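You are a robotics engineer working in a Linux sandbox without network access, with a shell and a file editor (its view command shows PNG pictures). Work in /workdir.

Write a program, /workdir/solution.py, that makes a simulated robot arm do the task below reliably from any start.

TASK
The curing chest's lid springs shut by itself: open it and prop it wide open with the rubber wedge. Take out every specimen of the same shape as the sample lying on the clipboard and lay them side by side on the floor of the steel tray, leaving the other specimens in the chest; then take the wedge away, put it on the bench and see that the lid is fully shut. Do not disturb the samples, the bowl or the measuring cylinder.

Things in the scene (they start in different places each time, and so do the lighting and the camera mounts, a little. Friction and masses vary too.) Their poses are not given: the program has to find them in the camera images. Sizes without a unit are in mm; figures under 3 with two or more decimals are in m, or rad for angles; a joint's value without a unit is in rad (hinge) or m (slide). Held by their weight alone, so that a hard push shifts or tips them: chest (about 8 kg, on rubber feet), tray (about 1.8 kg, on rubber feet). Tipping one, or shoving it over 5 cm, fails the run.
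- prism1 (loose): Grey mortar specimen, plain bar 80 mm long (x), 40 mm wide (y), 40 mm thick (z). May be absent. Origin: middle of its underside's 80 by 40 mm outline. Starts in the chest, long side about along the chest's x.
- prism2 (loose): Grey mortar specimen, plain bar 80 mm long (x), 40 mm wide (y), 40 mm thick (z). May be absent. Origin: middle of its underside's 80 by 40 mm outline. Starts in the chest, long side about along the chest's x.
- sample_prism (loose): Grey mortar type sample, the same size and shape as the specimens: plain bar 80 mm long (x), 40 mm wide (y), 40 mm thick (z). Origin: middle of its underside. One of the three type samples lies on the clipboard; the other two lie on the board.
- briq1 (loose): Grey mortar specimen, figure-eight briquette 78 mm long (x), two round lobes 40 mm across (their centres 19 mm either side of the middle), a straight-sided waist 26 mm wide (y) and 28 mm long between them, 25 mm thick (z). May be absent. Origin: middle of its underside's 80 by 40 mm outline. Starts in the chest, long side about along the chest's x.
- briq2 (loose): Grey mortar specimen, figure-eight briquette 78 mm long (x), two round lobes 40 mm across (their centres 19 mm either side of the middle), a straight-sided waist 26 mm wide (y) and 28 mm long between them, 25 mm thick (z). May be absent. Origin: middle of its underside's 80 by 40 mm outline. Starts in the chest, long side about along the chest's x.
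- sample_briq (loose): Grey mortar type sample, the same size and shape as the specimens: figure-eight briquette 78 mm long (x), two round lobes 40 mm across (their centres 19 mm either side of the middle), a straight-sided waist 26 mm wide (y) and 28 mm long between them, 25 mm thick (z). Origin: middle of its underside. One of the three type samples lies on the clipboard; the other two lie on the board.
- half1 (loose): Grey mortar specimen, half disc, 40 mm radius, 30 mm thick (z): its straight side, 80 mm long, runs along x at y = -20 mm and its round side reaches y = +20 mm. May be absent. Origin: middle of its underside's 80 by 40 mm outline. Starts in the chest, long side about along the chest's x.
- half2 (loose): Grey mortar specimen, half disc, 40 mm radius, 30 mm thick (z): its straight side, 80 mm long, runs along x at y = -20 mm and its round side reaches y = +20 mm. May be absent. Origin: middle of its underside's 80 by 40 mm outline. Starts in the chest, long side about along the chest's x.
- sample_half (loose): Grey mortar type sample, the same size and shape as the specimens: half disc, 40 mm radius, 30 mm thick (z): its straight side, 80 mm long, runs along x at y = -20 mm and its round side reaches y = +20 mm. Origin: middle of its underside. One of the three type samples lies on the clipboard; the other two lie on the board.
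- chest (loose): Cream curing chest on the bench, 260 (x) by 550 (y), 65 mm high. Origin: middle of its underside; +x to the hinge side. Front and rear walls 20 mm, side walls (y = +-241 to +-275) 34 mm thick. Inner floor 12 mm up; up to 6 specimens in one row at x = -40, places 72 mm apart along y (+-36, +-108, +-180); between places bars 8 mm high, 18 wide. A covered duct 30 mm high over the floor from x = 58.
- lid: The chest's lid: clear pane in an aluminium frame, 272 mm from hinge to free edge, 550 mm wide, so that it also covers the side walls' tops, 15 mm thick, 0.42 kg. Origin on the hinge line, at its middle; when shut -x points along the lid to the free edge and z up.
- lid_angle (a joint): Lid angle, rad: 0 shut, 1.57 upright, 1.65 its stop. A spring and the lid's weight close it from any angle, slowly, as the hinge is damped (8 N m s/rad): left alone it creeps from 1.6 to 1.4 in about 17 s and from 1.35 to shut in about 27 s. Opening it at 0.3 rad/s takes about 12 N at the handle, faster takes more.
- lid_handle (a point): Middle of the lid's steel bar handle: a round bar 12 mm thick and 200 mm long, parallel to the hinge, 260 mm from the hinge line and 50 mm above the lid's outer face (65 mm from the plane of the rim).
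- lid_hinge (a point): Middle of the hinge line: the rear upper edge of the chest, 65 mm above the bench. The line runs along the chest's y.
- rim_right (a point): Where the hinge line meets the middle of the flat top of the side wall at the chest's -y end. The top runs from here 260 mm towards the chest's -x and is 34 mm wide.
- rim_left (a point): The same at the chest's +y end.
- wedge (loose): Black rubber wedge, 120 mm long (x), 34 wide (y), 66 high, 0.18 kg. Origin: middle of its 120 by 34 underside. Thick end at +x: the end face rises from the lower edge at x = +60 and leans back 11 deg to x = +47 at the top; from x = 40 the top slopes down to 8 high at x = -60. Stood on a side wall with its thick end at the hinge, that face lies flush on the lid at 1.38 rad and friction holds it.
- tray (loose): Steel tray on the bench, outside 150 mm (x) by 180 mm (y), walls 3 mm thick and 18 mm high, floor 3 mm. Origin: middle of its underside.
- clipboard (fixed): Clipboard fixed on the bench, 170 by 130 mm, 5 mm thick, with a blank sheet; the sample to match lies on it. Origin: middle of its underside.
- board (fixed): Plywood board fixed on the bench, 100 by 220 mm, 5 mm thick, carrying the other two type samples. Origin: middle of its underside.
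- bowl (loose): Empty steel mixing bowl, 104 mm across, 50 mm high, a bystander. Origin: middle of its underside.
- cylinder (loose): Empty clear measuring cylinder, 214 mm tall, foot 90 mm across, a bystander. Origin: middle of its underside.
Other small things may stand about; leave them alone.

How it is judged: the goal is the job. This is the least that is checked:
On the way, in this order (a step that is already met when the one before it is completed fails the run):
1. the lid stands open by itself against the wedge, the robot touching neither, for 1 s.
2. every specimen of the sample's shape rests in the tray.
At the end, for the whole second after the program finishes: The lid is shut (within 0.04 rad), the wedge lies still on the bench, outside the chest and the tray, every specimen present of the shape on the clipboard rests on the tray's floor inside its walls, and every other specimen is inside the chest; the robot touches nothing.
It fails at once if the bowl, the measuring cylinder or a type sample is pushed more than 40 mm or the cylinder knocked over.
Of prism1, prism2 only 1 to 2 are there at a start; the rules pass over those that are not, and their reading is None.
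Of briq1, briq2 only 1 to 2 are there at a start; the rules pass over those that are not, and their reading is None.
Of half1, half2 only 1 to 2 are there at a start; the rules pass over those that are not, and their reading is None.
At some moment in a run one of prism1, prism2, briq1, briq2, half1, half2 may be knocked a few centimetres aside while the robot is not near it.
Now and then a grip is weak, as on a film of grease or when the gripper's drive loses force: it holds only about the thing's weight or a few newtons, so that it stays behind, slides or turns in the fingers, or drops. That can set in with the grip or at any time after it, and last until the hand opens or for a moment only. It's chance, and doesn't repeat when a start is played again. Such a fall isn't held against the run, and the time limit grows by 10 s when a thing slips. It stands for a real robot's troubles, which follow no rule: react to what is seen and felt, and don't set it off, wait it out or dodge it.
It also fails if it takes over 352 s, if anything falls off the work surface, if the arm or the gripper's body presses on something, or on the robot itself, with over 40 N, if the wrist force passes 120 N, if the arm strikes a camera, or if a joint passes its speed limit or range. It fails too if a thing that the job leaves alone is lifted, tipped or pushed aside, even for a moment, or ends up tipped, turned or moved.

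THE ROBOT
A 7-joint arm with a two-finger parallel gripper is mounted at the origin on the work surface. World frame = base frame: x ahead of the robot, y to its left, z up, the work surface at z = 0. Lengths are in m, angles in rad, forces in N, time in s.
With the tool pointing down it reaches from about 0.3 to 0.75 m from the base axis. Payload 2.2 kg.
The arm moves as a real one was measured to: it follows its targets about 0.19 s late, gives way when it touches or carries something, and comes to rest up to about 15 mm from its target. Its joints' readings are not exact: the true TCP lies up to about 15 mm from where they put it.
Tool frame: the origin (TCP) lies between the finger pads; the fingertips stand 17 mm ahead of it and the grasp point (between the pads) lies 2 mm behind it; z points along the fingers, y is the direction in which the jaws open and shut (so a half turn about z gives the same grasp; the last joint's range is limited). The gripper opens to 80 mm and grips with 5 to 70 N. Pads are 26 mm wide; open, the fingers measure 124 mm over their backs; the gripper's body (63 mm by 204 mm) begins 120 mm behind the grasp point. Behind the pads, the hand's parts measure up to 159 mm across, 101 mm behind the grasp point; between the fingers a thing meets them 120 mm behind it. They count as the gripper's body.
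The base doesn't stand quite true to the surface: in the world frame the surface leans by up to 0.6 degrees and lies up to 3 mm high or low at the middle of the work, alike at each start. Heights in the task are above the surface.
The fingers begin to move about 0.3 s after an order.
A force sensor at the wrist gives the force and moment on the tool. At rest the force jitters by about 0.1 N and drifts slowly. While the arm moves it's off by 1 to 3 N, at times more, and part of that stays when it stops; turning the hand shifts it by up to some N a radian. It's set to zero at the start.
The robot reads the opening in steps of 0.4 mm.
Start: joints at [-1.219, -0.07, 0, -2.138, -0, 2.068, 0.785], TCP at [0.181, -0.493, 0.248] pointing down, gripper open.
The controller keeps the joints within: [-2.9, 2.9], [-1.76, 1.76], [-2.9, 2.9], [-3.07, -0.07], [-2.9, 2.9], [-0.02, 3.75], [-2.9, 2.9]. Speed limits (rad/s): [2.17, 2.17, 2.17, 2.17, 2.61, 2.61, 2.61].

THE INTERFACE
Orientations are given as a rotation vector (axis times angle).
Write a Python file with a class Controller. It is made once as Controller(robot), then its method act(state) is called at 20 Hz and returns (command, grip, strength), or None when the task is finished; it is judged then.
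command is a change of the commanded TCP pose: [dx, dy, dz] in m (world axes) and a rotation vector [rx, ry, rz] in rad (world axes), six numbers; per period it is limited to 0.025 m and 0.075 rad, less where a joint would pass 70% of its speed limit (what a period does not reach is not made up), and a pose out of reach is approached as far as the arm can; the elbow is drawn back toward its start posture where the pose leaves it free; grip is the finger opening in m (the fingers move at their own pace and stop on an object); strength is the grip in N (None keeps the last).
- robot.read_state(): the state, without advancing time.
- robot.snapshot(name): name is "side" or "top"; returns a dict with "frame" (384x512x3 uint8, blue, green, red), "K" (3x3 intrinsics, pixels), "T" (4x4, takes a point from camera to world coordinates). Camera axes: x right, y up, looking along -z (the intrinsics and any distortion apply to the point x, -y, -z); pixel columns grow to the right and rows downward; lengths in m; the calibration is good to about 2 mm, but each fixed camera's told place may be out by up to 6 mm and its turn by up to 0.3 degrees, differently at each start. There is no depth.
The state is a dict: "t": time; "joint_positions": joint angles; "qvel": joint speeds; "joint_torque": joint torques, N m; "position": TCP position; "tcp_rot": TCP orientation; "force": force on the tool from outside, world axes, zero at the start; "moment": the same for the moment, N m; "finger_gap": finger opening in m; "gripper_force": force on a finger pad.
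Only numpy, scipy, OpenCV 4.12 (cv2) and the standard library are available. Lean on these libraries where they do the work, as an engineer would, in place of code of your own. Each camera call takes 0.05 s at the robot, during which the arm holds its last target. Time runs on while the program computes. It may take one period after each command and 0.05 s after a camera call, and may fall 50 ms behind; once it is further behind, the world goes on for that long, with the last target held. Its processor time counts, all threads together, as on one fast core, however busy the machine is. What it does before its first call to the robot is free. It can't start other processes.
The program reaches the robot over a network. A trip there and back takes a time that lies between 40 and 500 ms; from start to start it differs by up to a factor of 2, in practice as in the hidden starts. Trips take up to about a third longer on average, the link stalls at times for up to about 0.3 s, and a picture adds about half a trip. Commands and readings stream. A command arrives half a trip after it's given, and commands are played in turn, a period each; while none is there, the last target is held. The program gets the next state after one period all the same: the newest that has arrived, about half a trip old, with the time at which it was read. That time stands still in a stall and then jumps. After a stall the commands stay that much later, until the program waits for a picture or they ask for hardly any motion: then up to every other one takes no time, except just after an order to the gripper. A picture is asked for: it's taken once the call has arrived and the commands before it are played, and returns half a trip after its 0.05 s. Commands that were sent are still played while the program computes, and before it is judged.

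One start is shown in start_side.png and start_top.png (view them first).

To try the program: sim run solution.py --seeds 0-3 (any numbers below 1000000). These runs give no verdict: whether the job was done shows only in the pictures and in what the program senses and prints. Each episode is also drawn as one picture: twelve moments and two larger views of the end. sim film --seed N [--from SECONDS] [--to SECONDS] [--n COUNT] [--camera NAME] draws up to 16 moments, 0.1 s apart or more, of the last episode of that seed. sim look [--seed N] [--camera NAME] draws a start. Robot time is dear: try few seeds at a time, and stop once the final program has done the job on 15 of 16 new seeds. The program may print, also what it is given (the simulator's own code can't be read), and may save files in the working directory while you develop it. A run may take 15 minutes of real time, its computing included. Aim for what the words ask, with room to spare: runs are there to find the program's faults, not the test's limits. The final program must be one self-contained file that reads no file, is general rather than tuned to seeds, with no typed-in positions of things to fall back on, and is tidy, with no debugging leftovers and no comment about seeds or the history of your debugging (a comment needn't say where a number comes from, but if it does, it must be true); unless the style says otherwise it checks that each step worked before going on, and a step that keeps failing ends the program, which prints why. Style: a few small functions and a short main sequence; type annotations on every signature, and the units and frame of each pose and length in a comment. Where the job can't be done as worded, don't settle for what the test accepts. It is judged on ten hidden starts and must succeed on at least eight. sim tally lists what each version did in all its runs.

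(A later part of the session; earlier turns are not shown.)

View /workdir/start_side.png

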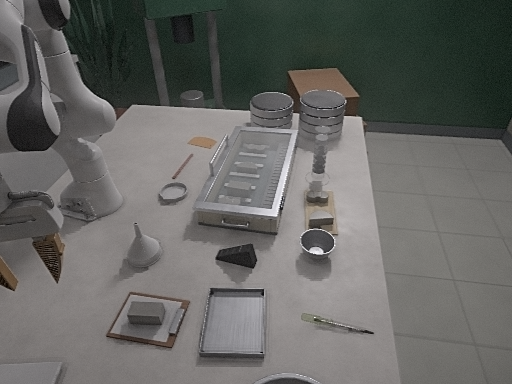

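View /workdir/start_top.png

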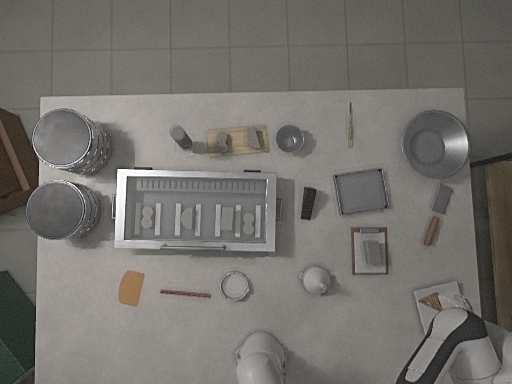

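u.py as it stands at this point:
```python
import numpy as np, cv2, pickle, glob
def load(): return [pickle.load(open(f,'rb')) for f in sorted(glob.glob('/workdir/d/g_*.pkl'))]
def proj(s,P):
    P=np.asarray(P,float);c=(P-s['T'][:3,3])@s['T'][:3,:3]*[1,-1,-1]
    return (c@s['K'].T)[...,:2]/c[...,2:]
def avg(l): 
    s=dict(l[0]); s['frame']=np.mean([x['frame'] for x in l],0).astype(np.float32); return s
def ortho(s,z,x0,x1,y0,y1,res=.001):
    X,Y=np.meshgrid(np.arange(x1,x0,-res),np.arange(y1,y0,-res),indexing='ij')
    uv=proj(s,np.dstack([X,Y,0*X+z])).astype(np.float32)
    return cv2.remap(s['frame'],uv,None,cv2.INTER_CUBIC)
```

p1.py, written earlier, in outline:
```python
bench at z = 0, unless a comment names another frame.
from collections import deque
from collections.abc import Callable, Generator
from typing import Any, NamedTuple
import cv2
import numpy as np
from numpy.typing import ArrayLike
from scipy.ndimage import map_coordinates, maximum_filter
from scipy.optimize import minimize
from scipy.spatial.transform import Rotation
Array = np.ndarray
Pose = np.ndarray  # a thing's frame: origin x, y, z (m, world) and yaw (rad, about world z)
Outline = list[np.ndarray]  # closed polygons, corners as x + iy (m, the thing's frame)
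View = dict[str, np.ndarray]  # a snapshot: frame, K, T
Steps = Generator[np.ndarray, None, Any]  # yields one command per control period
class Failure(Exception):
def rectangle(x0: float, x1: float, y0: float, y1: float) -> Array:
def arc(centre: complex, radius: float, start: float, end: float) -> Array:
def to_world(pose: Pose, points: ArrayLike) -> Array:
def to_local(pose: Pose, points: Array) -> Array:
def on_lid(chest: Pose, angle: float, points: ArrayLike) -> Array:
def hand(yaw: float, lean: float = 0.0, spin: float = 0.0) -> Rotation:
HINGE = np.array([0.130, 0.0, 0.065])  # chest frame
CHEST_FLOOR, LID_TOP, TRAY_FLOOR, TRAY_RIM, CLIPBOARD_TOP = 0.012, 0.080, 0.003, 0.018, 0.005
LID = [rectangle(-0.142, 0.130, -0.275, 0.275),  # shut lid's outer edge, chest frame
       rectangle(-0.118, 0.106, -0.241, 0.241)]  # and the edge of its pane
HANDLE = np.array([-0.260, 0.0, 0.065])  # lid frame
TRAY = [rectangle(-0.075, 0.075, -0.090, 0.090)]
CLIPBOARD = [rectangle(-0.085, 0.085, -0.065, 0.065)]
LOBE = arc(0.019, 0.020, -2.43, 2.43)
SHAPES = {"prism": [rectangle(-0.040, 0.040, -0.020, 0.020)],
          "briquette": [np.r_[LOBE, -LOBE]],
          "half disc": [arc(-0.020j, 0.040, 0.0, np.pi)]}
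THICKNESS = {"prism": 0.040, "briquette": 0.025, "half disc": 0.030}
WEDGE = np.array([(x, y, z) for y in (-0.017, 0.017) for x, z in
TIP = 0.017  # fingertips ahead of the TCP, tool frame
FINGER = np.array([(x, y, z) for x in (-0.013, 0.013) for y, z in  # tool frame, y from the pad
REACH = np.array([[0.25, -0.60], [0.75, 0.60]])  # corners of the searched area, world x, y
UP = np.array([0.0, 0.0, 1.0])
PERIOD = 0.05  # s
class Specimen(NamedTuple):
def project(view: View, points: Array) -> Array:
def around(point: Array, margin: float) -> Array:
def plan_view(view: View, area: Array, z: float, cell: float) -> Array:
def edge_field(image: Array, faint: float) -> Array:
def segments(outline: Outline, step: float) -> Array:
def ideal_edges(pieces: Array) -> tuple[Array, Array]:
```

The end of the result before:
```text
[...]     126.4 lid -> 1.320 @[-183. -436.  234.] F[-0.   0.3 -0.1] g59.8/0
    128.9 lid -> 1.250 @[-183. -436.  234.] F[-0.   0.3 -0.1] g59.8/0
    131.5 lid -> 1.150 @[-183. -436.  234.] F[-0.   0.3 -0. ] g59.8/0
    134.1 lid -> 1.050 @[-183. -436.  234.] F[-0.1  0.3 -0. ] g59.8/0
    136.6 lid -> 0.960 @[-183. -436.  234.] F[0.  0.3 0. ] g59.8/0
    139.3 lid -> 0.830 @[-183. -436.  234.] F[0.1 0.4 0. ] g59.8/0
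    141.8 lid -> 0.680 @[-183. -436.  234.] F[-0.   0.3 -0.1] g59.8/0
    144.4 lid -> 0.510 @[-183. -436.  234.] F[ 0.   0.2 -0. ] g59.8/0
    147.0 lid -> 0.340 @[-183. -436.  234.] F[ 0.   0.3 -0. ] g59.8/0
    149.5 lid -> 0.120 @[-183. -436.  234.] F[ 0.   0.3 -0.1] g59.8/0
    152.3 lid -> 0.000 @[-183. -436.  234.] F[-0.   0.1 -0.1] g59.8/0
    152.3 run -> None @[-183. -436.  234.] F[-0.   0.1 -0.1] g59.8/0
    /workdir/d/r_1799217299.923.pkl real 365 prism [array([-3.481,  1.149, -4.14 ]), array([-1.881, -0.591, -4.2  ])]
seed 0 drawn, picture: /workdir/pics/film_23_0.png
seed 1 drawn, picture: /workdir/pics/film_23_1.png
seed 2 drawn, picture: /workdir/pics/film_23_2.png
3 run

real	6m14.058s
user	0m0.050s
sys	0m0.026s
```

```bash
cd /workdir; cat > t8.py <<'E'
from u import *; from p1 import *; import sys
np.set_printoptions(precision=1,suppress=True,linewidth=200)
T=[]
for f in sorted(glob.glob('d/r_*'))[-3:]:
    L=pickle.load(open(f,'rb'));ch=L['job']['chest']
    P=[(t,n,dict(v,frame=v['frame'].astype('f4'))) for t,n,v in L['pics']]
    tops=[v for t,n,v in P if n=='top' and t>45];sides=[v for t,n,v in P if n=='side' and t>45]
    row=[ortho(tops[1],.04,ch[0]-.2,ch[0]+.2,ch[1]-.33,ch[1]+.33)[:400,:660]]
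    for v in sides[:2]:
        c=proj(v,to_world(ch,[.07,-.258,.1]));row.append(cv2.resize(cv2.getRectSubPix(v['frame'],(80,80),tuple(c)),None,fx=5,fy=5,interpolation=cv2.INTER_CUBIC))
    T.append(np.hstack(row))
cv2.imwrite('a.png',cv2.convertScaleAbs(np.vstack(T),alpha=1.4))
print('\n'.join(L['ev'][:60]))
for st,g,tag in L['log'][::3]:
    if 'seat' in tag or 84<st['t']<86.5: print(tag,round(st['t'],2),to_local(ch,st['position'])*1e3,to_local(ch,g)*1e3,st['force'],round(st['finger_gap']*1e3,1))
E
python3 t8.py
```

View /workdir/a.png

View /workdir/pics/film_23_0.png

```text
0.0 survey -> None @[-259. -736.  247.] F[0. 0. 0.] g80.5/0
9.2 feel -> [ 0.497 -0.011  0.102] @[  -3. -221.   99.] F[-3.7 -0.4  4.1] g80.2/2
16.2 feel -> [0.547 0.405 0.101] @[ -2. 199.  99.] F[-2.8 -1.2  5.4] g80.2/3
16.7 calibrate -> None @[ -1. 200.  98.] F[-2.  -0.4  0.7] g80.2/0
17.2 rise -> None @[  4. 204. 149.] F[-1.  -0.5  0.3] g76.6/0
20.4 settle -> None @[-144.    5.  183.] F[-1.  -1.7 -0.2] g45.0/0
22.7 settle -> None @[-129.    1.  128.] F[-1.1 -1.8 -0. ] g45.0/0
23.9 grip -> None @[-130.    2.  122.] F[-3.5 -1.9  0.7] g8.2/50
32.4 grip -> None @[218.  -2. 311.] F[-0.9 -1.7 -0.1] g27.0/0
33.0 pull_lid -> True @[222.   1. 331.] F[-0.8 -2.2 -2.1] g28.2/1
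38.8 settle -> None @[  29. -388.   32.] F[-1.  -0.1 -0.6] g59.8/0
39.9 grip -> None @[  27. -388.   31.] F[-0.9 -0.2 -0.3] g32.1/50
39.9 take_wedge -> True @[  27. -388.   31.] F[-0.9 -0.2 -0.3] g32.1/50
43.0 settle -> None @[  77. -258.  111.] F[-1.1 -0.  -2.3] g32.1/50
44.4 feel -> [ 0.583 -0.059  0.106] @[  91. -258.  106.] F[-4.6  0.3 -0.8] g32.1/50
45.5 feel -> [ 0.585 -0.06   0.101] @[  91. -259.   97.] F[-9.6  0.9  5.6] g32.1/50
46.4 grip -> None @[ 101. -259.   96.] F[-0.8 -0.7 -0.6] g59.0/0
46.4 seat_wedge -> None @[ 101. -259.   96.] F[-0.8 -0.7 -0.6] g59.0/0
47.3 rise -> None @[ 104. -260.  141.] F[-0.2  0.1 -0.9] g59.8/0
49.1 stand_back -> None @[-141. -434.  249.] F[-0.6 -2.2  0.2] g59.8/0
49.1 lid -> 1.520 @[-141. -434.  249.] F[-0.6 -2.2  0.2] g59.8/0
49.1 in_chest -> [b[ -52. -183.   37.]y2.99s0.87 b[-40. 179.  37.]y2.98s0.82] @[-141. -434.  249.] F[-0.6 -2.2  0.2] g59.8/0
54.0 settle -> None @[ -52. -182.   70.] F[-1.  -0.4 -0.3] g55.9/0
55.7 feel -> None @[ -52. -183.   42.] F[-1.  -0.4  0.1] g55.9/0
55.8 settle -> None @[ -52. -183.   42.] F[-1.  -0.4  0.2] g55.9/0
56.7 grip -> None @[ -51. -183.   42.] F[-1.2 -0.4  0.7] g36.8/30
57.5 rise -> None @[ -45. -183.   84.] F[-0.5 -0.6 -2. ] g36.8/30
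60.9 settle -> None @[ 141. -587.   71.] F[-0.8 -0.5 -1.2] g36.8/30
63.3 feel -> [ 0.591 -0.396  0.036] @[ 137. -591.   34.] F[-1.9  0.6  3.6] g36.8/30
64.0 grip -> None @[ 138. -592.   30.] F[-1.5 -0.2  0. ] g52.8/0
64.0 transfer -> None @[ 138. -592.   30.] F[-1.5 -0.2  0. ] g52.8/0
65.3 rise -> None @[ 152. -599.  164.] F[-1.3 -1.6  1.1] g54.0/0
67.3 stand_back -> None @[-142. -451.  255.] F[-1.7  0.6  0.4] g54.0/0
67.3 in_chest -> [b[-40. 179.  37.]y2.97s0.84] @[-142. -451.  255.] F[-1.7  0.6  0.4] g54.0/0
74.3 settle -> None @[-41. 179.  71.] F[-1.3 -0.2  0.4] g55.9/0
76.0 feel -> None @[-40. 180.  41.] F[-1.3  0.   0.2] g55.9/0
76.1 settle -> None @[-40. 180.  40.] F[-1.5  0.   0.1] g55.9/0
77.1 grip -> None @[-40. 180.  40.] F[-1.6 -0.2  1.1] g35.2/30
78.0 rise -> None @[-32. 187.  61.] F[-1.  -0.8 -2.4] g35.2/30
82.5 settle -> None @[ 127. -513.   66.] F[-1.5 -0.7 -1.3] g29.3/32
85.2 feel -> [ 0.583 -0.324  0.035] @[ 121. -521.   33.] F[-2.2 -0.3  3.6] g29.7/32
85.8 grip -> None @[ 126. -523.   33.] F[-2.3  0.2  5.5] g28.2/42
85.8 transfer -> None @[ 126. -523.   33.] F[-2.3  0.2  5.5] g28.2/42
87.1 rise -> None @[ 140. -527.  132.] F[-1.2 -0.5  1.3] g54.0/0
88.9 stand_back -> None @[-123. -452.  253.] F[-2.9 -1.3  1.1] g54.0/0
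88.9 in_chest -> [] @[-123. -452.  253.] F[-2.9 -1.3  1.1] g54.0/0
88.9 lid -> 1.160 @[-123. -452.  253.] F[-2.9 -1.3  1.1] g54.0/0
96.4 settle -> None @[  84. -256.   95.] F[-1.8 -0.2 -0.2] g59.8/0
97.6 grip -> None @[  84. -259.   93.] F[-2.3  0.   0.4] g31.7/50
97.6 take_wedge -> True @[  84. -259.   93.] F[-2.3  0.   0.4] g31.7/50
102.1 feel -> [ 0.504 -0.183  0.031] @[  25. -391.   28.] F[-2.8  0.9  2.3] g31.7/50
103.0 grip -> None @[  28. -388.   26.] F[-1.   0.1  0.1] g59.0/0
103.0 stow_wedge -> None @[  28. -388.   26.] F[-1.   0.1  0.1] g59.0/0
104.5 rise -> None @[  -6. -392.  142.] F[-1.2  0.5  0.7] g59.8/0
105.7 stand_back -> None @[-143. -434.  238.] F[-1.6 -1.1  0.1] g59.8/0
105.7 lid -> 0.980 @[-143. -434.  238.] F[-1.6 -1.1  0.1] g59.8/0
108.2 lid -> 0.860 @[-161. -444.  248.] F[-1.1 -0.2  0.2] g59.8/0
110.7 lid -> 0.730 @[-162. -443.  248.] F[-1.2 -0.2  0.1] g59.8/0
113.0 lid -> 0.580 @[-162. -443.  248.] F[-1.2 -0.2  0.1] g59.8/0
115.5 lid -> 0.420 @[-162. -443.  248.] F[-1.1 -0.2  0.1] g59.8/0
seat_wedge 39.95 [  34.5 -387.    36. ] [  31.8 -386.4   42.3] [-0.7 -0.1 -0.5] 32.1
seat_wedge 40.12 [  34.6 -387.    36. ] [  32.4 -386.5   59.7] [-0.8 -0.2 -0.6] 32.1
seat_wedge 40.25 [  34.7 -387.    36. ] [  33.1 -386.7   83.5] [-1.6  0.3  0.5] 32.1
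seat_wedge 40.4 [  35.6 -386.6   36.3] [  33.8 -386.9  107.3] [-1.2  0.7 -2.3] 32.1
seat_wedge 40.57 [  38.7 -391.    43.4] [  34.3 -387.1  124.7] [-1.1 -0.4 -3.6] 32.1
seat_wedge 40.71 [  42.8 -393.2   61.2] [  34.5 -387.1  131.1] [-0.1 -2.6 -1.9] 32.1
seat_wedge 40.87 [  46.7 -391.8   89.8] [  37.1 -376.2  131. ] [-1.  -0.2 -2.1] 32.1
seat_wedge 41.01 [  46.6 -390.7  112.3] [  43.8 -347.   131. ] [-0.5  0.2 -1.8] 32.1
seat_wedge 41.16 [  44.  -390.6  124.8] [  52.5 -309.4  131. ] [-1.  -1.1 -1.4] 32.1
seat_wedge 41.32 [  43.1 -383.5  125.6] [  60.2 -276.1  130.9] [-0.4 -0.9 -3. ] 32.1
seat_wedge 41.47 [  46.6 -359.3  124.5] [  64.3 -258.3  130.9] [-0.9 -2.2 -4.4] 32.1
seat_wedge 41.62 [  52.3 -320.   124.9] [  65.6 -257.1  129.9] [-0.4 -1.5 -3.2] 32.1
seat_wedge 41.76 [  55.6 -283.8  125.7] [  70.4 -257.1  125.1] [-0.   2.7 -2.5] 32.1
seat_wedge 41.91 [  58.4 -261.   126.7] [  76.8 -257.1  118.7] [-1.1  0.  -1.6] 32.1
seat_wedge 42.06 [  60.  -256.2  126.3] [  81.6 -257.1  114. ] [-0.6 -0.1 -2.2] 32.1
seat_wedge/settle 42.21 [  62.8 -257.7  124.6] [  82.6 -257.1  112.9] [-0.1  0.6 -2. ] 32.1
seat_wedge/settle 42.36 [  68.1 -258.8  121.1] [  82.6 -257.1  112.9] [-0.5 -0.8 -2.6] 32.1
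seat_wedge/settle 42.52 [  74.6 -258.8  116.5] [  82.6 -257.1  112.9] [-1.3 -0.8 -2.1] 32.1
seat_wedge/settle 42.67 [  79.1 -258.5  114.1] [  82.6 -257.1  112.9] [-0.4 -0.7 -2.4] 32.1
seat_wedge/settle 42.81 [  81.6 -258.1  114.5] [  82.6 -257.1  112.9] [-0.3  0.2 -2.2] 32.1
seat_wedge/settle 42.95 [  83.  -257.5  115.8] [  82.6 -257.1  112.9] [-1.1  0.1 -2.3] 32.1
seat_wedge/feel 43.11 [  84.  -256.8  116.5] [  84.6 -257.1  112.9] [-1.3  0.  -2.1] 32.1
seat_wedge/feel 43.26 [  84.6 -256.5  116.3] [  87.6 -257.1  112.9] [-1.1 -0.2 -1.9] 32.1
seat_wedge/feel 43.4 [  84.5 -256.4  115.5] [  90.6 -257.1  112.9] [-1.  -0.3 -2.3] 32.1
seat_wedge/feel 43.56 [  85.3 -256.4  114.6] [  93.6 -257.1  112.9] [-1.   0.2 -2.4] 32.1
seat_wedge/feel 43.68 [  87.3 -256.5  114. ] [  96.6 -257.1  112.9] [-1.3 -0.3 -2. ] 32.1
seat_wedge/feel 43.86 [  90.9 -256.7  113. ] [  99.6 -257.1  112.9] [-1.7 -0.4 -2.1] 32.1
seat_wedge/feel 44.01 [  94.1 -256.9  112.2] [ 102.6 -257.1  112.9] [-1.3 -0.6 -2.1] 32.1
seat_wedge/feel 44.16 [  97.1 -257.   111.6] [ 105.6 -257.1  112.9] [-5.3  0.7  0.4] 32.1
seat_wedge/feel 44.31 [  97.1 -257.   110.5] [ 100.6 -257.1  112.9] [-5.3  0.6 -0.3] 32.1
seat_wedge/feel 44.45 [  97.3 -257.1  110.2] [ 100.6 -257.1  110.9] [-7.1  1.1  0.2] 32.1
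seat_wedge/feel 44.62 [  97.6 -257.1  110.5] [ 100.6 -257.1  107.9] [-7.9  0.6  1. ] 32.1
seat_wedge/feel 44.77 [  97.5 -257.   110.5] [ 100.6 -257.1  104.9] [-7.1  0.8  0.2] 32.1
seat_wedge/feel 44.91 [  97.4 -257.1  110. ] [ 100.6 -257.1  101.9] [-4.7  0.8 -0.2] 32.1
seat_wedge/feel 45.07 [  97.2 -257.4  107.3] [ 100.6 -257.1   98.9] [-3.4 -0.4 -0.4] 32.1
seat_wedge/feel 45.22 [  97.4 -257.6  103.2] [ 100.6 -257.1   95.9] [-4.1 -0.2 -0.6] 32.1
seat_wedge/feel 45.35 [  97.5 -257.6  102.3] [ 100.6 -257.1   92.9] [-9.5  0.7  5.6] 32.1
seat_wedge/grip 45.52 [  97.6 -257.6  102.3] [ 100.6 -257.1   98.9] [-9.9  0.8  5.9] 32.1
seat_wedge/grip 45.56 [  97.5 -257.6  102.2] [ 100.6 -257.1   98.9] [-10.    0.7   6. ] 32.1
seat_wedge/grip 45.81 [  97.6 -257.6  102.2] [ 100.6 -257.1   98.9] [-10.9   0.8   7.1] 32.5
seat_wedge/grip 45.97 [  97.6 -257.6  102.2] [ 100.6 -257.1   98.9] [-11.1   0.9   7.2] 32.5
seat_wedge/grip 46.11 [  99.5 -257.5  102.7] [ 100.6 -257.1   98.9] [-1.9 -0.8 -0.2] 38.3
seat_wedge/grip 46.27 [ 105.8 -257.6  102.1] [ 100.6 -257.1   98.9] [-0.5 -0.6 -0.4] 54.0
transfer/feel 84.09 [ 124.6 -525.8   57.1] [ 130.4 -523.1   37.2] [-1.2  0.4 -1.8] 29.3
transfer/feel 84.22 [ 124.6 -525.    53.9] [ 130.4 -523.1   33.5] [-1.2 -0.1 -1.4] 29.3
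transfer/feel 84.4 [ 125.2 -523.7   49.5] [ 130.4 -523.1   29.7] [-2.  -0.4 -1.1] 29.3
transfer/feel 84.54 [ 125.8 -522.4   45.8] [ 130.4 -523.1   26. ] [-1.3 -0.6 -1.5] 29.3
transfer/feel 84.7 [ 126.3 -521.1   41.6] [ 130.4 -523.1   22.2] [-1.4  0.5 -1.5] 29.3
transfer/feel 84.84 [ 126.8 -520.1   38.4] [ 130.4 -523.1   18.5] [-2.6  0.3  4. ] 29.3
transfer/feel 85.0 [ 127.4 -520.    38.4] [ 130.4 -523.1   14.7] [-2.  -0.6  2.7] 29.3
transfer/grip 85.15 [ 128.3 -520.2   38.2] [ 130.4 -523.1   21. ] [-2.4  0.1  4.5] 29.7
transfer/grip 85.29 [ 129.8 -520.7   38. ] [ 130.4 -523.1   21. ] [-2.7  0.3  5.8] 29.7
transfer/grip 85.42 [ 131.3 -521.2   37.7] [ 130.4 -523.1   21. ] [-2.7  0.7  7.7] 29.7
transfer/grip 85.59 [ 133.2 -522.3   37.9] [ 130.4 -523.1   21. ] [-2.2  0.3  5.2] 28.2
stand_back/rise 85.75 [ 133.8 -522.6   37.9] [ 130.4 -523.1   21.5] [-2.3  0.3  5.6] 28.2
stand_back/rise 85.89 [ 133.9 -522.6   37.8] [ 130.6 -523.1   29.6] [-2.   0.1  3.8] 34.0
stand_back/rise 86.05 [ 132.5 -522.    32.6] [ 130.9 -523.    46.5] [-1.2  0.1 -0.3] 48.9
stand_back/rise 86.14 [ 132.  -522.    29.1] [ 131.4 -523.    70.2] [-1.  -0.  -1.2] 53.2
stand_back/rise 86.14 [ 132.  -522.    29.1] [ 131.9 -522.9   98.2] [-1.  -0.  -1.2] 53.2
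stand_back/rise 86.49 [ 137.7 -524.3   32.6] [ 132.5 -522.8  127.3] [-0.5 -0.2  0.1] 54.0
```

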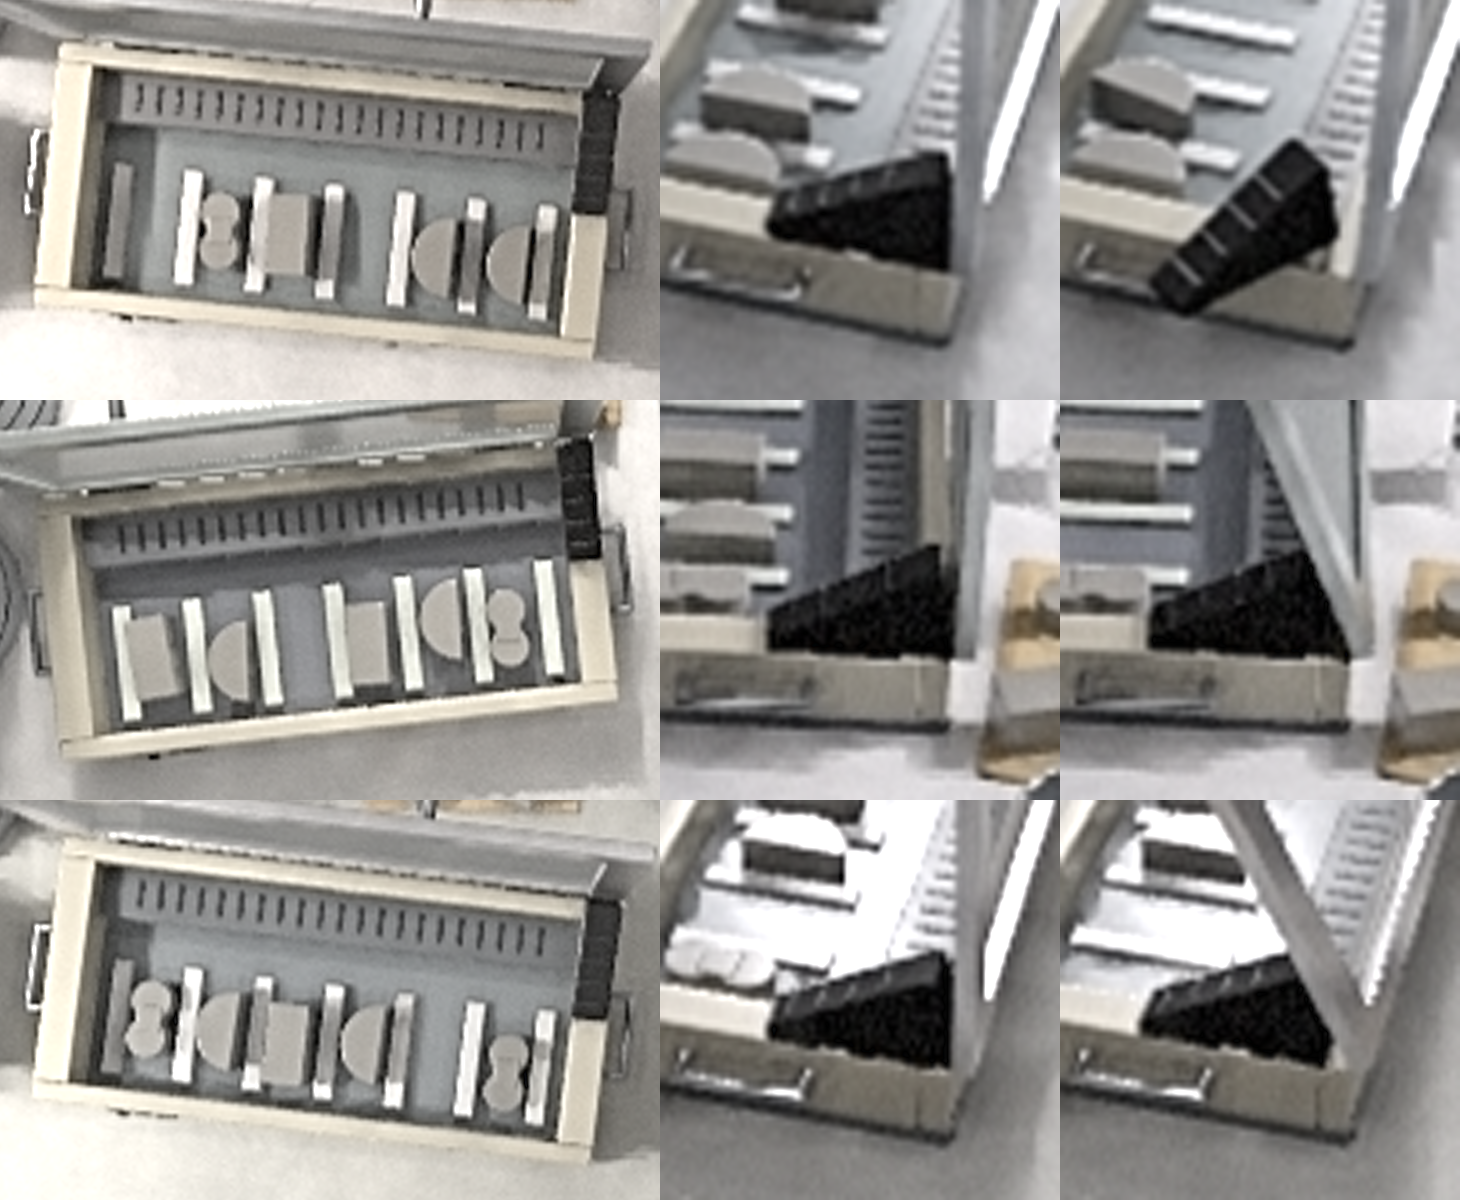

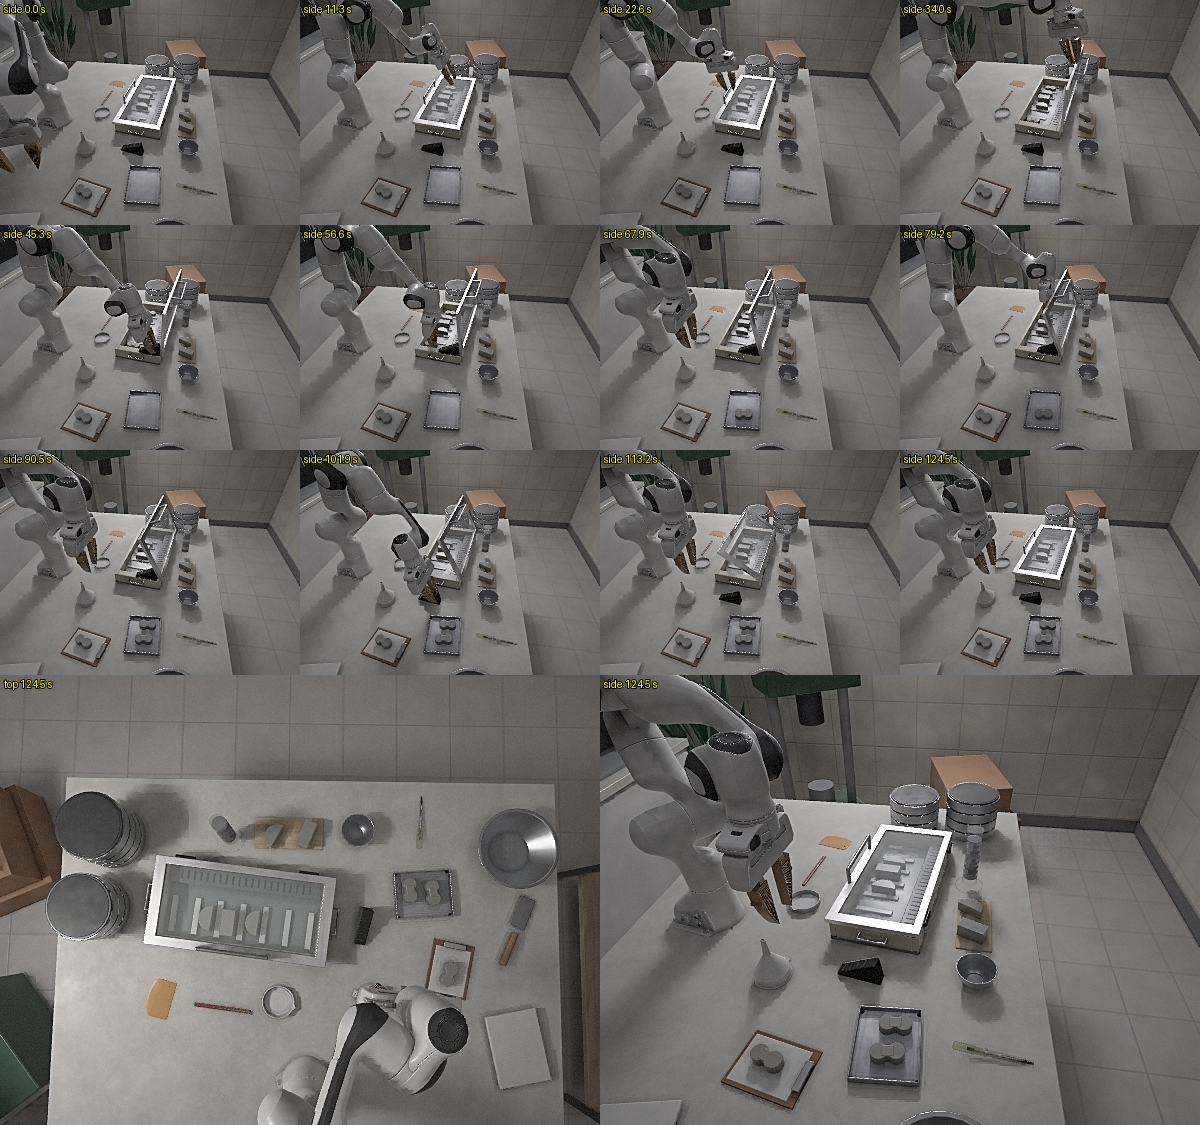

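```bash
cd /workdir; cat > t9.py <<'E'
from u import *; from p1 import *; import sys
np.set_printoptions(precision=1,suppress=True,linewidth=200)
for f in sorted(glob.glob('d/r_*'))[-3:]:
    L=pickle.load(open(f,'rb'));ch=L['job']['chest']
    P=[(t,n,dict(v,frame=v['frame'].astype('f4'))) for t,n,v in L['pics']]
    print([(round(t),n,round(float(lid_angle([v],ch)),2)) for t,n,v in P if 45<t<100])
for st,g,tag in L['log'][::4]:
    if 76<st['t']<83 or 23<st['t']<36: print(tag,round(st['t'],2),to_local(ch,st['position'])*1e3,to_local(ch,g)*1e3,st['force'],st['moment']*10,round(st['finger_gap']*1e3,1),round(st['gripper_force']))
E
python3 t9.py; sim film --seed 1 --from 50 --to 95 --n 16
```

```text
[(51, 'top', 0.23), (51, 'side', 1.52), (51, 'top', 0.23), (73, 'top', 1.33), (95, 'top', 0.37), (95, 'top', 0.37), (95, 'side', 1.57), (95, 'top', 0.37), (95, 'side', 1.57)]
[(51, 'top', 0.3), (51, 'side', 1.56), (51, 'top', 0.3), (71, 'top', 0.31), (92, 'top', 1.17), (92, 'top', 1.17), (92, 'side', 1.43), (92, 'top', 1.16), (92, 'side', 1.43)]
[(49, 'top', 0.21), (49, 'side', 1.52), (49, 'top', 0.21), (67, 'top', 1.33), (89, 'top', 1.12), (89, 'top', 1.15), (89, 'side', 1.16), (89, 'top', 1.15), (89, 'side', 1.16)]
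pull_lid/grip 23.05 [-122.9    2.5  129.9] [-123.8    1.1  128.8] [-1.5 -2.2  0.6] [-0.8  5.4 -0. ] 45.0 0
pull_lid/grip 23.27 [-122.4    2.1  128.4] [-123.8    1.1  128.8] [-1.2 -1.8 -0.1] [-0.8  5.3  0.1] 45.0 0
pull_lid/grip 23.47 [-122.3    2.3  128.3] [-123.8    1.1  128.8] [-1.1 -1.9 -0.1] [-0.9  5.3  0. ] 32.5 0
pull_lid/grip 23.67 [-123.8    2.6  127.5] [-123.8    1.1  128.8] [-14.8  -2.3   4.1] [-3.3 36.6 -2.1] 12.9 5
pull_lid/grip 23.85 [-125.7    2.7  126.2] [-123.8    1.1  128.8] [-3.6 -1.8  0.7] [-0.7 12.7 -0.8] 8.2 50
pull_lid 24.05 [-125.8    2.6  126.1] [-122.5    1.1  134. ] [-3.6 -1.9  0.7] [-0.6 12.5 -0.8] 8.2 50
pull_lid 24.06 [-125.8    2.7  126.2] [-120.5    1.1  140.9] [-3.6 -1.9  0.7] [-0.6 12.6 -0.8] 8.2 50
pull_lid 24.46 [-125.7    2.7  126.2] [-118.4    1.1  147.7] [-5.4 -2.6  0.9] [-2.4 17.2 -1.5] 8.2 50
pull_lid 24.67 [-125.5    2.8  126.6] [-116.     1.1  154.4] [-7.8 -2.9  0.7] [-4.2 23.8 -2.3] 8.2 50
pull_lid 24.86 [-124.9    2.8  128.6] [-112.5    1.1  163.8] [-7.8 -1.6 -1.5] [-0.1 27.1 -1.1] 8.2 50
pull_lid 25.06 [-124.1    2.7  131.8] [-107.2    1.1  176.1] [-8.1 -1.4 -3.3] [ 1.5 28.7 -0.4] 8.2 50
pull_lid 25.26 [-122.9    2.6  135.9] [-101.2    1.1  188.2] [-8.9 -1.6 -4.2] [ 3.7 31.5 -0.1] 8.2 50
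pull_lid 25.46 [-120.7    2.5  143.3] [-94.7   1.1 199.9] [-9.7 -0.5 -6.3] [ 3.5 33.7 -0.5] 8.2 50
pull_lid 25.67 [-117.5    2.4  153.2] [-87.6   1.1 211.2] [-10.2  -2.1  -6. ] [ 0.2 33.8 -1.5] 8.2 50
pull_lid 25.78 [-115.3    2.3  159.2] [-80.    1.1 222.2] [-9.9 -1.5 -6.8] [ 1.  35.5 -1.6] 8.2 50
pull_lid 26.07 [-109.     2.   174.5] [-71.8   1.1 232.9] [-12.2  -2.9  -5.1] [ 0.5 40.8 -2.1] 8.2 50
pull_lid 26.25 [-104.3    1.8  184.6] [-63.1   1.1 243. ] [-12.6  -3.1  -5.6] [-0.3 42.5 -2.5] 8.2 50
pull_lid 26.46 [-98.3   1.7 196.1] [-53.9   1.1 252.8] [-13.6  -3.2  -5. ] [-1.6 45.7 -2.9] 8.2 50
pull_lid 26.66 [-91.9   1.5 207.2] [-44.2   1.1 262. ] [-14.6  -1.6  -3.7] [-2.3 47.3 -3.3] 8.2 50
pull_lid 26.86 [-84.5   1.3 218.9] [-34.1   1.1 270.8] [-16.   -2.7  -4.5] [-1.8 48.  -3. ] 8.2 50
pull_lid 26.92 [-82.2   1.2 222.3] [-23.5   1.1 279. ] [-14.   -2.1  -5.5] [-1.8 46.5 -2.8] 8.2 50
pull_lid 27.26 [-66.9   0.8 242.5] [-12.6   1.1 286.8] [-13.4  -2.4  -4.5] [-1.3 46.6 -2.6] 8.2 50
pull_lid 27.45 [-57.7   0.6 252.9] [ -1.2   1.1 293.9] [-14.1  -2.8  -2.2] [-2.6 46.9 -2.8] 8.2 50
pull_lid 27.67 [-46.8   0.5 264. ] [ 10.4   1.1 300.5] [-15.5  -2.6  -2.2] [-3.  48.1 -2.8] 8.2 50
pull_lid 27.85 [-37.1   0.2 272.9] [ 22.4   1.1 306.5] [-16.1  -3.3  -0.8] [-3.8 48.6 -2.9] 8.2 50
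pull_lid 28.06 [-25.4   0.1 282.4] [ 34.7   1.1 311.9] [-15.4  -3.8   1.4] [-4.8 49.7 -3.1] 8.2 50
pull_lid 28.25 [-14.1  -0.1 290.8] [ 47.2   1.1 316.6] [-16.7  -3.8   0.9] [-5.2 49.6 -3.2] 8.2 50
pull_lid 28.42 [ -3.9  -0.3 297.5] [ 60.    1.1 320.8] [-17.2  -3.9   3.2] [-5.8 49.3 -3.1] 8.2 50
pull_lid 28.42 [ -3.9  -0.3 297.5] [ 72.9   1.1 324.2] [-17.2  -3.9   3.2] [-5.8 49.3 -3.1] 8.2 50
pull_lid 28.86 [ 24.7  -0.6 313.1] [ 86.    1.1 327.1] [-15.3  -4.    4. ] [-6.3 45.4 -3. ] 8.2 50
pull_lid 29.07 [ 38.5  -0.8 318.7] [ 99.2   1.1 329.3] [-14.1  -4.    5. ] [-6.9 45.  -3.3] 8.2 50
pull_lid 29.26 [ 51.7  -0.9 323.2] [112.5   1.1 330.8] [-15.   -4.3   5.3] [-7.1 43.5 -3.2] 8.2 50
pull_lid 29.46 [ 65.8  -1.  327.2] [125.9   1.1 331.6] [-14.1  -3.4   4.7] [-7.3 41.5 -3.1] 8.2 50
pull_lid 29.65 [ 79.6  -1.2 330.3] [139.3   1.1 331.8] [-13.4  -3.5   3.9] [-7.5 40.1 -3.1] 8.2 50
pull_lid 29.86 [ 94.7  -1.2 332.8] [152.7   1.1 331.3] [-12.5  -3.2   4.6] [-7.8 38.1 -2.9] 8.2 50
pull_lid 30.06 [109.3  -1.4 334.4] [166.    1.1 330.1] [-12.8  -4.5   6.5] [-7.9 36.9 -3. ] 8.2 50
pull_lid 30.15 [116.   -1.4 334.9] [179.3   1.1 328.3] [-12.9  -4.    5.5] [-7.1 36.1 -2.8] 8.2 50
pull_lid 30.45 [137.8  -1.6 335.3] [192.5   1.1 325.8] [-11.6  -4.2   5.3] [-7.5 34.1 -2.8] 8.2 50
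pull_lid 30.67 [153.5  -1.7 334.5] [205.5   1.1 322.7] [-11.6  -4.3   6.2] [-7.6 32.8 -2.8] 8.2 50
pull_lid 30.83 [165.4  -1.8 333.3] [218.4   1.1 318.9] [-9.5 -3.5  5.4] [-7.7 31.2 -2.7] 8.2 50
pull_lid 31.06 [181.3  -1.9 330.8] [221.5   1.1 317.9] [-10.4  -4.1   5.7] [-7.7 30.3 -2.6] 8.2 50
pull_lid 31.24 [194.   -1.9 328.2] [221.5   1.1 317.9] [-9.3 -3.2  5.1] [-7.5 29.6 -2.6] 8.2 50
pull_lid 31.47 [208.8  -2.  324.2] [221.5   1.1 317.9] [-9.2 -3.8  6.1] [-8.  25.2 -2.6] 8.2 50
pull_lid 31.67 [216.5  -1.9 321.9] [221.5   1.1 317.9] [-4.2 -4.1  4.1] [-8.  16.4 -2.1] 8.2 50
pull_lid/grip 31.82 [219.2  -1.9 321. ] [221.5   1.1 317.9] [-2.7 -4.   3.6] [-7.9 12.7 -1.8] 8.2 50
pull_lid/grip 32.06 [221.4  -1.9 320.2] [221.5   1.1 317.9] [-2.2 -3.8  2.9] [-7.8  9.2 -1.7] 8.6 40
pull_lid/grip 32.27 [222.   -1.8 319.2] [221.5   1.1 317.9] [-1.1 -2.  -0.2] [-0.8  5.4  0.2] 13.3 0
pull_lid 32.44 [222.6  -1.  315.9] [221.2   1.  319.3] [-1.2 -1.6  0.1] [-0.7  5.2  0.1] 27.0 0
pull_lid 32.66 [223.2  -0.6 314.9] [213.4   0.2 348. ] [-0.8 -2.1 -0.3] [-0.8  5.3  0.1] 28.2 0
pull_lid 32.86 [225.    0.2 319.2] [204.1  -0.8 382.6] [-1.2 -2.4 -1.7] [-1.   6.3 -0.1] 28.2 0
 33.06 [224.7   2.  341.8] [200.8  -3.1 388.2] [-1.3 -1.4 -2. ] [-0.6  8.6  0. ] 28.2 1
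 33.26 [218.1   2.4 377.3] [186.4 -19.9 388.6] [ 1.4 -0.8  1. ] [-0.8  5.4  0.2] 28.2 0
 33.46 [214.1   1.  389. ] [159.2 -51.5 389.3] [-0.2 -0.2  0.2] [-0.2  4.7  0.4] 28.2 0
 33.67 [203.  -14.3 385.4] [122.4 -94.5 390.3] [ 0.5 -1.3  1.1] [0.1 5.2 0.3] 28.2 0
 33.86 [183.9 -46.3 389.1] [  80.2 -143.7  391.4] [ 2.7 -1.8  0.7] [-0.2  5.2  0.3] 28.2 0
 34.07 [146.9 -95.  395.4] [  37.4 -193.7  392.5] [ 0.1 -1.7 -0.4] [-0.5  5.8  0.1] 28.2 0
 34.27 [ 101.  -147.1  398. ] [  -1.2 -238.7  393.5] [-1.6 -3.6 -0.8] [-0.7  6.6  0. ] 28.2 0
 34.39 [  70.7 -179.4  398.1] [ -31.1 -273.5  394.3] [-4.  -3.  -1.4] [-0.8  7.2 -0.1] 28.2 0
 34.67 [  11.4 -238.6  397.4] [ -48.9 -294.3  394.8] [-2.6 -2.1  1.3] [-2.3  9.5 -1. ] 28.2 0
take_wedge 34.86 [ -11.1 -255.6  395.2] [ -52.8 -299.3  394.1] [-1.4  2.4 -0.1] [0.5 7.6 0.3] 28.2 0
take_wedge 35.05 [ -29.8 -279.5  393.4] [ -49.  -304.8  374.9] [-1.2 -1.5 -1.4] [-0.3  8.2 -0.3] 28.2 0
take_wedge 35.23 [ -42.1 -294.   394.1] [ -40.8 -316.8  333.3] [-1.3 -1.4  0.2] [-0.4  8.5 -0.4] 28.2 0
take_wedge 35.45 [ -44.7 -298.1  386.3] [ -29.5 -333.1  276.5] [-2.1 -1.3  0.8] [0.6 7.8 0.1] 29.7 0
take_wedge 35.67 [ -39.1 -305.5  353.2] [ -17.2 -350.9  214.3] [-1.5 -0.1  1. ] [0.8 7.8 0.3] 49.7 0
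take_wedge 35.87 [ -29.4 -319.   301.4] [  -5.9 -367.2  157.5] [-1.2  1.1 -0.1] [0.9 7.9 0.1] 59.8 0
transfer/settle 76.03 [-36.9 180.9  44.8] [-37.2 180.3  44.4] [-1.7 -0.2  0.1] [0.7 0.5 0. ] 55.9 0
transfer/grip 76.25 [-36.9 180.9  44.5] [-37.2 180.3  44.4] [-1.3 -0.1  0.5] [0.5 0.9 0.2] 55.9 0
transfer/grip 76.45 [-36.8 181.   44.4] [-37.2 180.3  44.4] [-1.5  0.   1. ] [0.4 1.2 0.1] 55.9 0
transfer/grip 76.62 [-36.8 181.   44.3] [-37.2 180.3  44.4] [-1.8 -0.3  1.5] [0.2 1.5 0. ] 55.9 1
transfer/grip 76.84 [-36.7 181.3  44.3] [-37.2 180.3  44.4] [-1.7 -0.8  0.5] [-1.1  1.2  0.1] 41.1 0
transfer/grip 77.05 [-36.5 181.3  44.3] [-37.2 180.3  44.4] [-1.6 -0.3  1.1] [0.4 1.1 0.1] 35.2 30
transfer/rise 77.24 [-36.6 181.3  44.3] [-37.1 180.4  51.6] [-2.  -0.4  1.6] [-0.5  2.2  0.1] 35.2 30
transfer/rise 77.45 [-36.4 181.2  44.3] [-36.9 180.7  78.6] [-2.1 -0.5  2.1] [-0.9  2.7  0.1] 35.2 30
transfer/rise 77.65 [-36.2 181.6  44.6] [-36.7 181.  110.5] [-1.9  0.  -1.5] [0.3 1.  0.1] 35.2 30
transfer/rise 77.84 [-31.8 186.1  52.5] [-36.5 181.2 128.6] [-0.9 -0.6 -2.8] [0.7 0.3 0. ] 35.2 30
transfer 78.05 [-28.  189.2  82.7] [-36.5 176.  129.4] [-2.9 -1.  -0.4] [0.2 0.8 0.2] 35.2 30
transfer 78.24 [-27.6 189.7 113.3] [-36.6 153.3 129.5] [-1.5  1.  -0.8] [0.4 0.7 0.1] 35.2 30
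transfer 78.45 [-27.8 188.4 123.9] [-36.6 114.  129.5] [-1.6  0.5 -0.2] [0.9 1.3 0.1] 35.2 30
transfer 78.63 [-26.5 177.7 120. ] [-36.8  61.1 129.5] [-1.2 -0.4 -1.5] [1.8 0.5 0.1] 35.2 30
transfer 78.84 [-26.4 145.9 117.7] [-36.9  -1.9 129.6] [-0.5  1.2 -1. ] [2.2 0.5 0.1] 35.2 30
transfer 78.88 [-25.7 139.1 118. ] [-37.1 -70.2 129.7] [-2.6  1.4 -1. ] [ 4.1  7.6 -1.2] 31.3 23
transfer 79.22 [-21.5  43.1 120.5] [ -37.2 -139.3  129.7] [-1.7 -0.1 -2.8] [-1.7  0.   0.2] 29.3 32
transfer 79.43 [-24.9  -0.1 122.1] [ -37.4 -204.   129.8] [-0.4  0.5 -0.2] [2.9 0.2 0.1] 29.3 32
transfer 79.64 [-25.5 -64.1 120.9] [ -37.5 -259.8  129.9] [-2.8  0.3 -4.3] [ 1.4 -0.2  0.1] 29.3 32
transfer 79.84 [ -25.7 -137.9  121.9] [ -37.6 -302.8  129.9] [-0.7 -1.7 -0.2] [-0.2 -0.2  0.2] 29.3 32
transfer 80.05 [ -29.3 -204.3  123.3] [ -37.6 -329.9  129.9] [ 0.2 -2.5 -2.5] [-0.6 -0.1  0.1] 29.3 32
transfer 80.25 [ -32.2 -257.1  124. ] [ -37.7 -339.1  129.9] [-1.3 -1.3 -1.3] [-0.9  0.2  0.2] 29.3 32
transfer 80.45 [ -33.8 -297.4  124.2] [ -27.3 -350.5  126.6] [-0.4 -0.8 -1.8] [-1.3 -0.1  0.1] 29.3 32
transfer 80.63 [ -35.4 -320.3  124.2] [   1.3 -381.8  117.4] [-2.2 -0.1 -0.8] [-1.1  0.2  0.2] 29.3 32
transfer 80.85 [ -36.2 -330.9  124.4] [  41.1 -425.3  104.6] [-0.9  0.3 -0.9] [-0.3  0.5  0.2] 29.3 32
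transfer 81.04 [ -31.  -341.1  125.1] [  82.1 -470.3   91.5] [-1.4 -0.2 -2. ] [1.  1.6 0.1] 29.3 32
transfer 81.24 [  -7.3 -370.4  122.4] [ 114.3 -505.5   81.1] [-1.1  1.5 -0.8] [0.9 1.7 0.1] 29.3 32
transfer 81.43 [  30.7 -414.1  112.6] [ 129.7 -522.4   76.2] [-1.4  0.3 -0.8] [0.  1.4 0.2] 29.3 32
transfer/settle 81.65 [  76.3 -465.    94.9] [ 130.4 -523.1   76. ] [-3.1 -1.4 -1. ] [-0.8  0.7  0. ] 29.3 32
transfer/settle 81.84 [ 107.1 -498.6   80.5] [ 130.4 -523.1   76. ] [ 0.   0.7 -3.1] [-1.   0.2  0.2] 29.3 32
transfer/settle 82.05 [ 125.5 -516.3   70.9] [ 130.4 -523.1   76. ] [-0.7 -1.4 -2.3] [-1.5  0.2  0.1] 29.3 32
transfer/settle 82.24 [ 131.  -515.8   69. ] [ 130.4 -523.1   76. ] [-0.9  0.2 -2. ] [-0.3  0.8  0.1] 29.3 32
transfer/settle 82.45 [ 133.5 -512.8   70.2] [ 130.4 -523.1   76. ] [-1.6 -0.7 -1.5] [-0.1  1.1  0.1] 29.3 32
transfer/feel 82.65 [ 135.1 -513.3   72.5] [ 130.4 -523.1   73.5] [-1.6 -0.7 -1.4] [-0.4  1.2  0.1] 29.3 32
transfer/feel 82.84 [ 135.7 -516.    74.6] [ 130.4 -523.1   68.5] [-1.2 -1.  -1.6] [-0.7  1.1  0.2] 29.3 32
picture: /workdir/pics/part_0_1.png
```

View /workdir/pics/part_0_1.png

```bash
cd /workdir; sim film --seed 0 --from 77.5 --to 80.5 --n 8
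```

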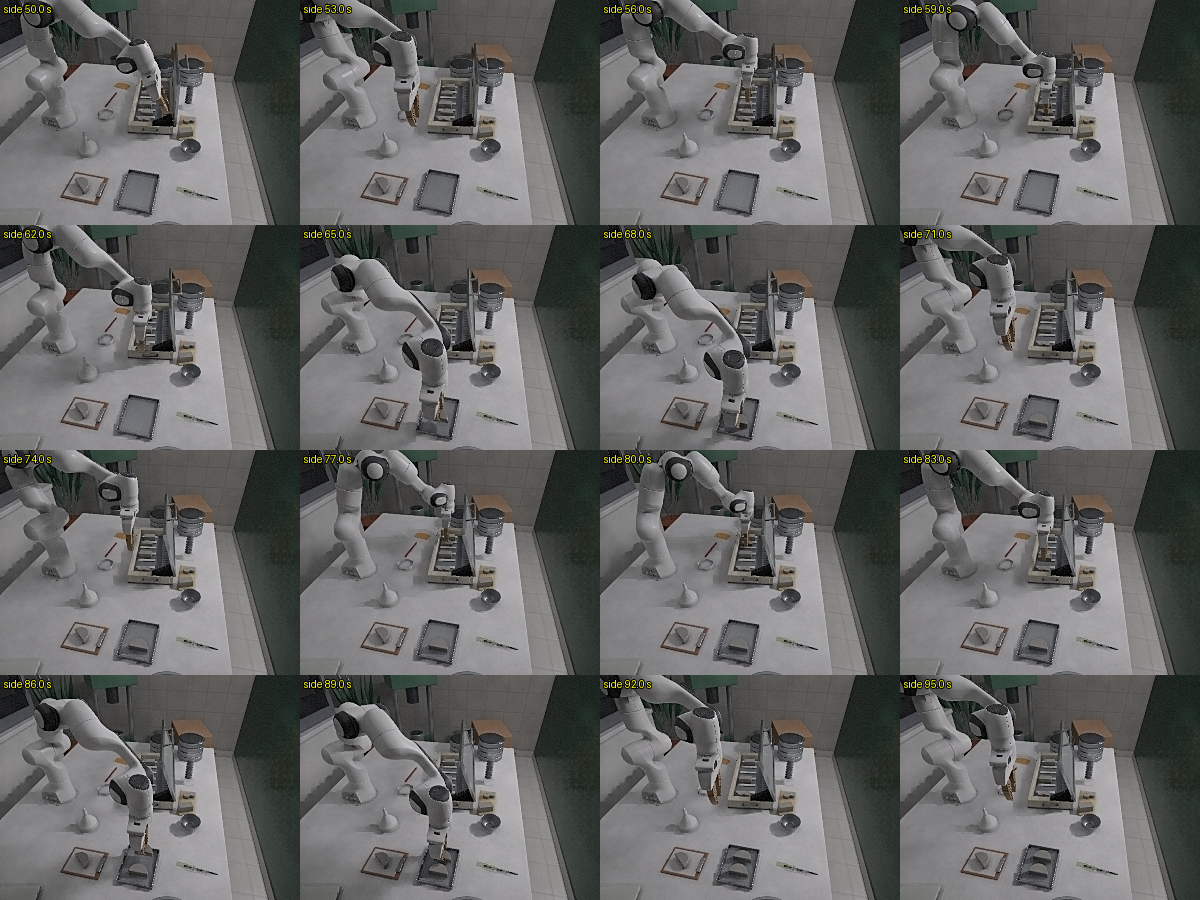

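```text
picture: /workdir/pics/part_1_0.png
```

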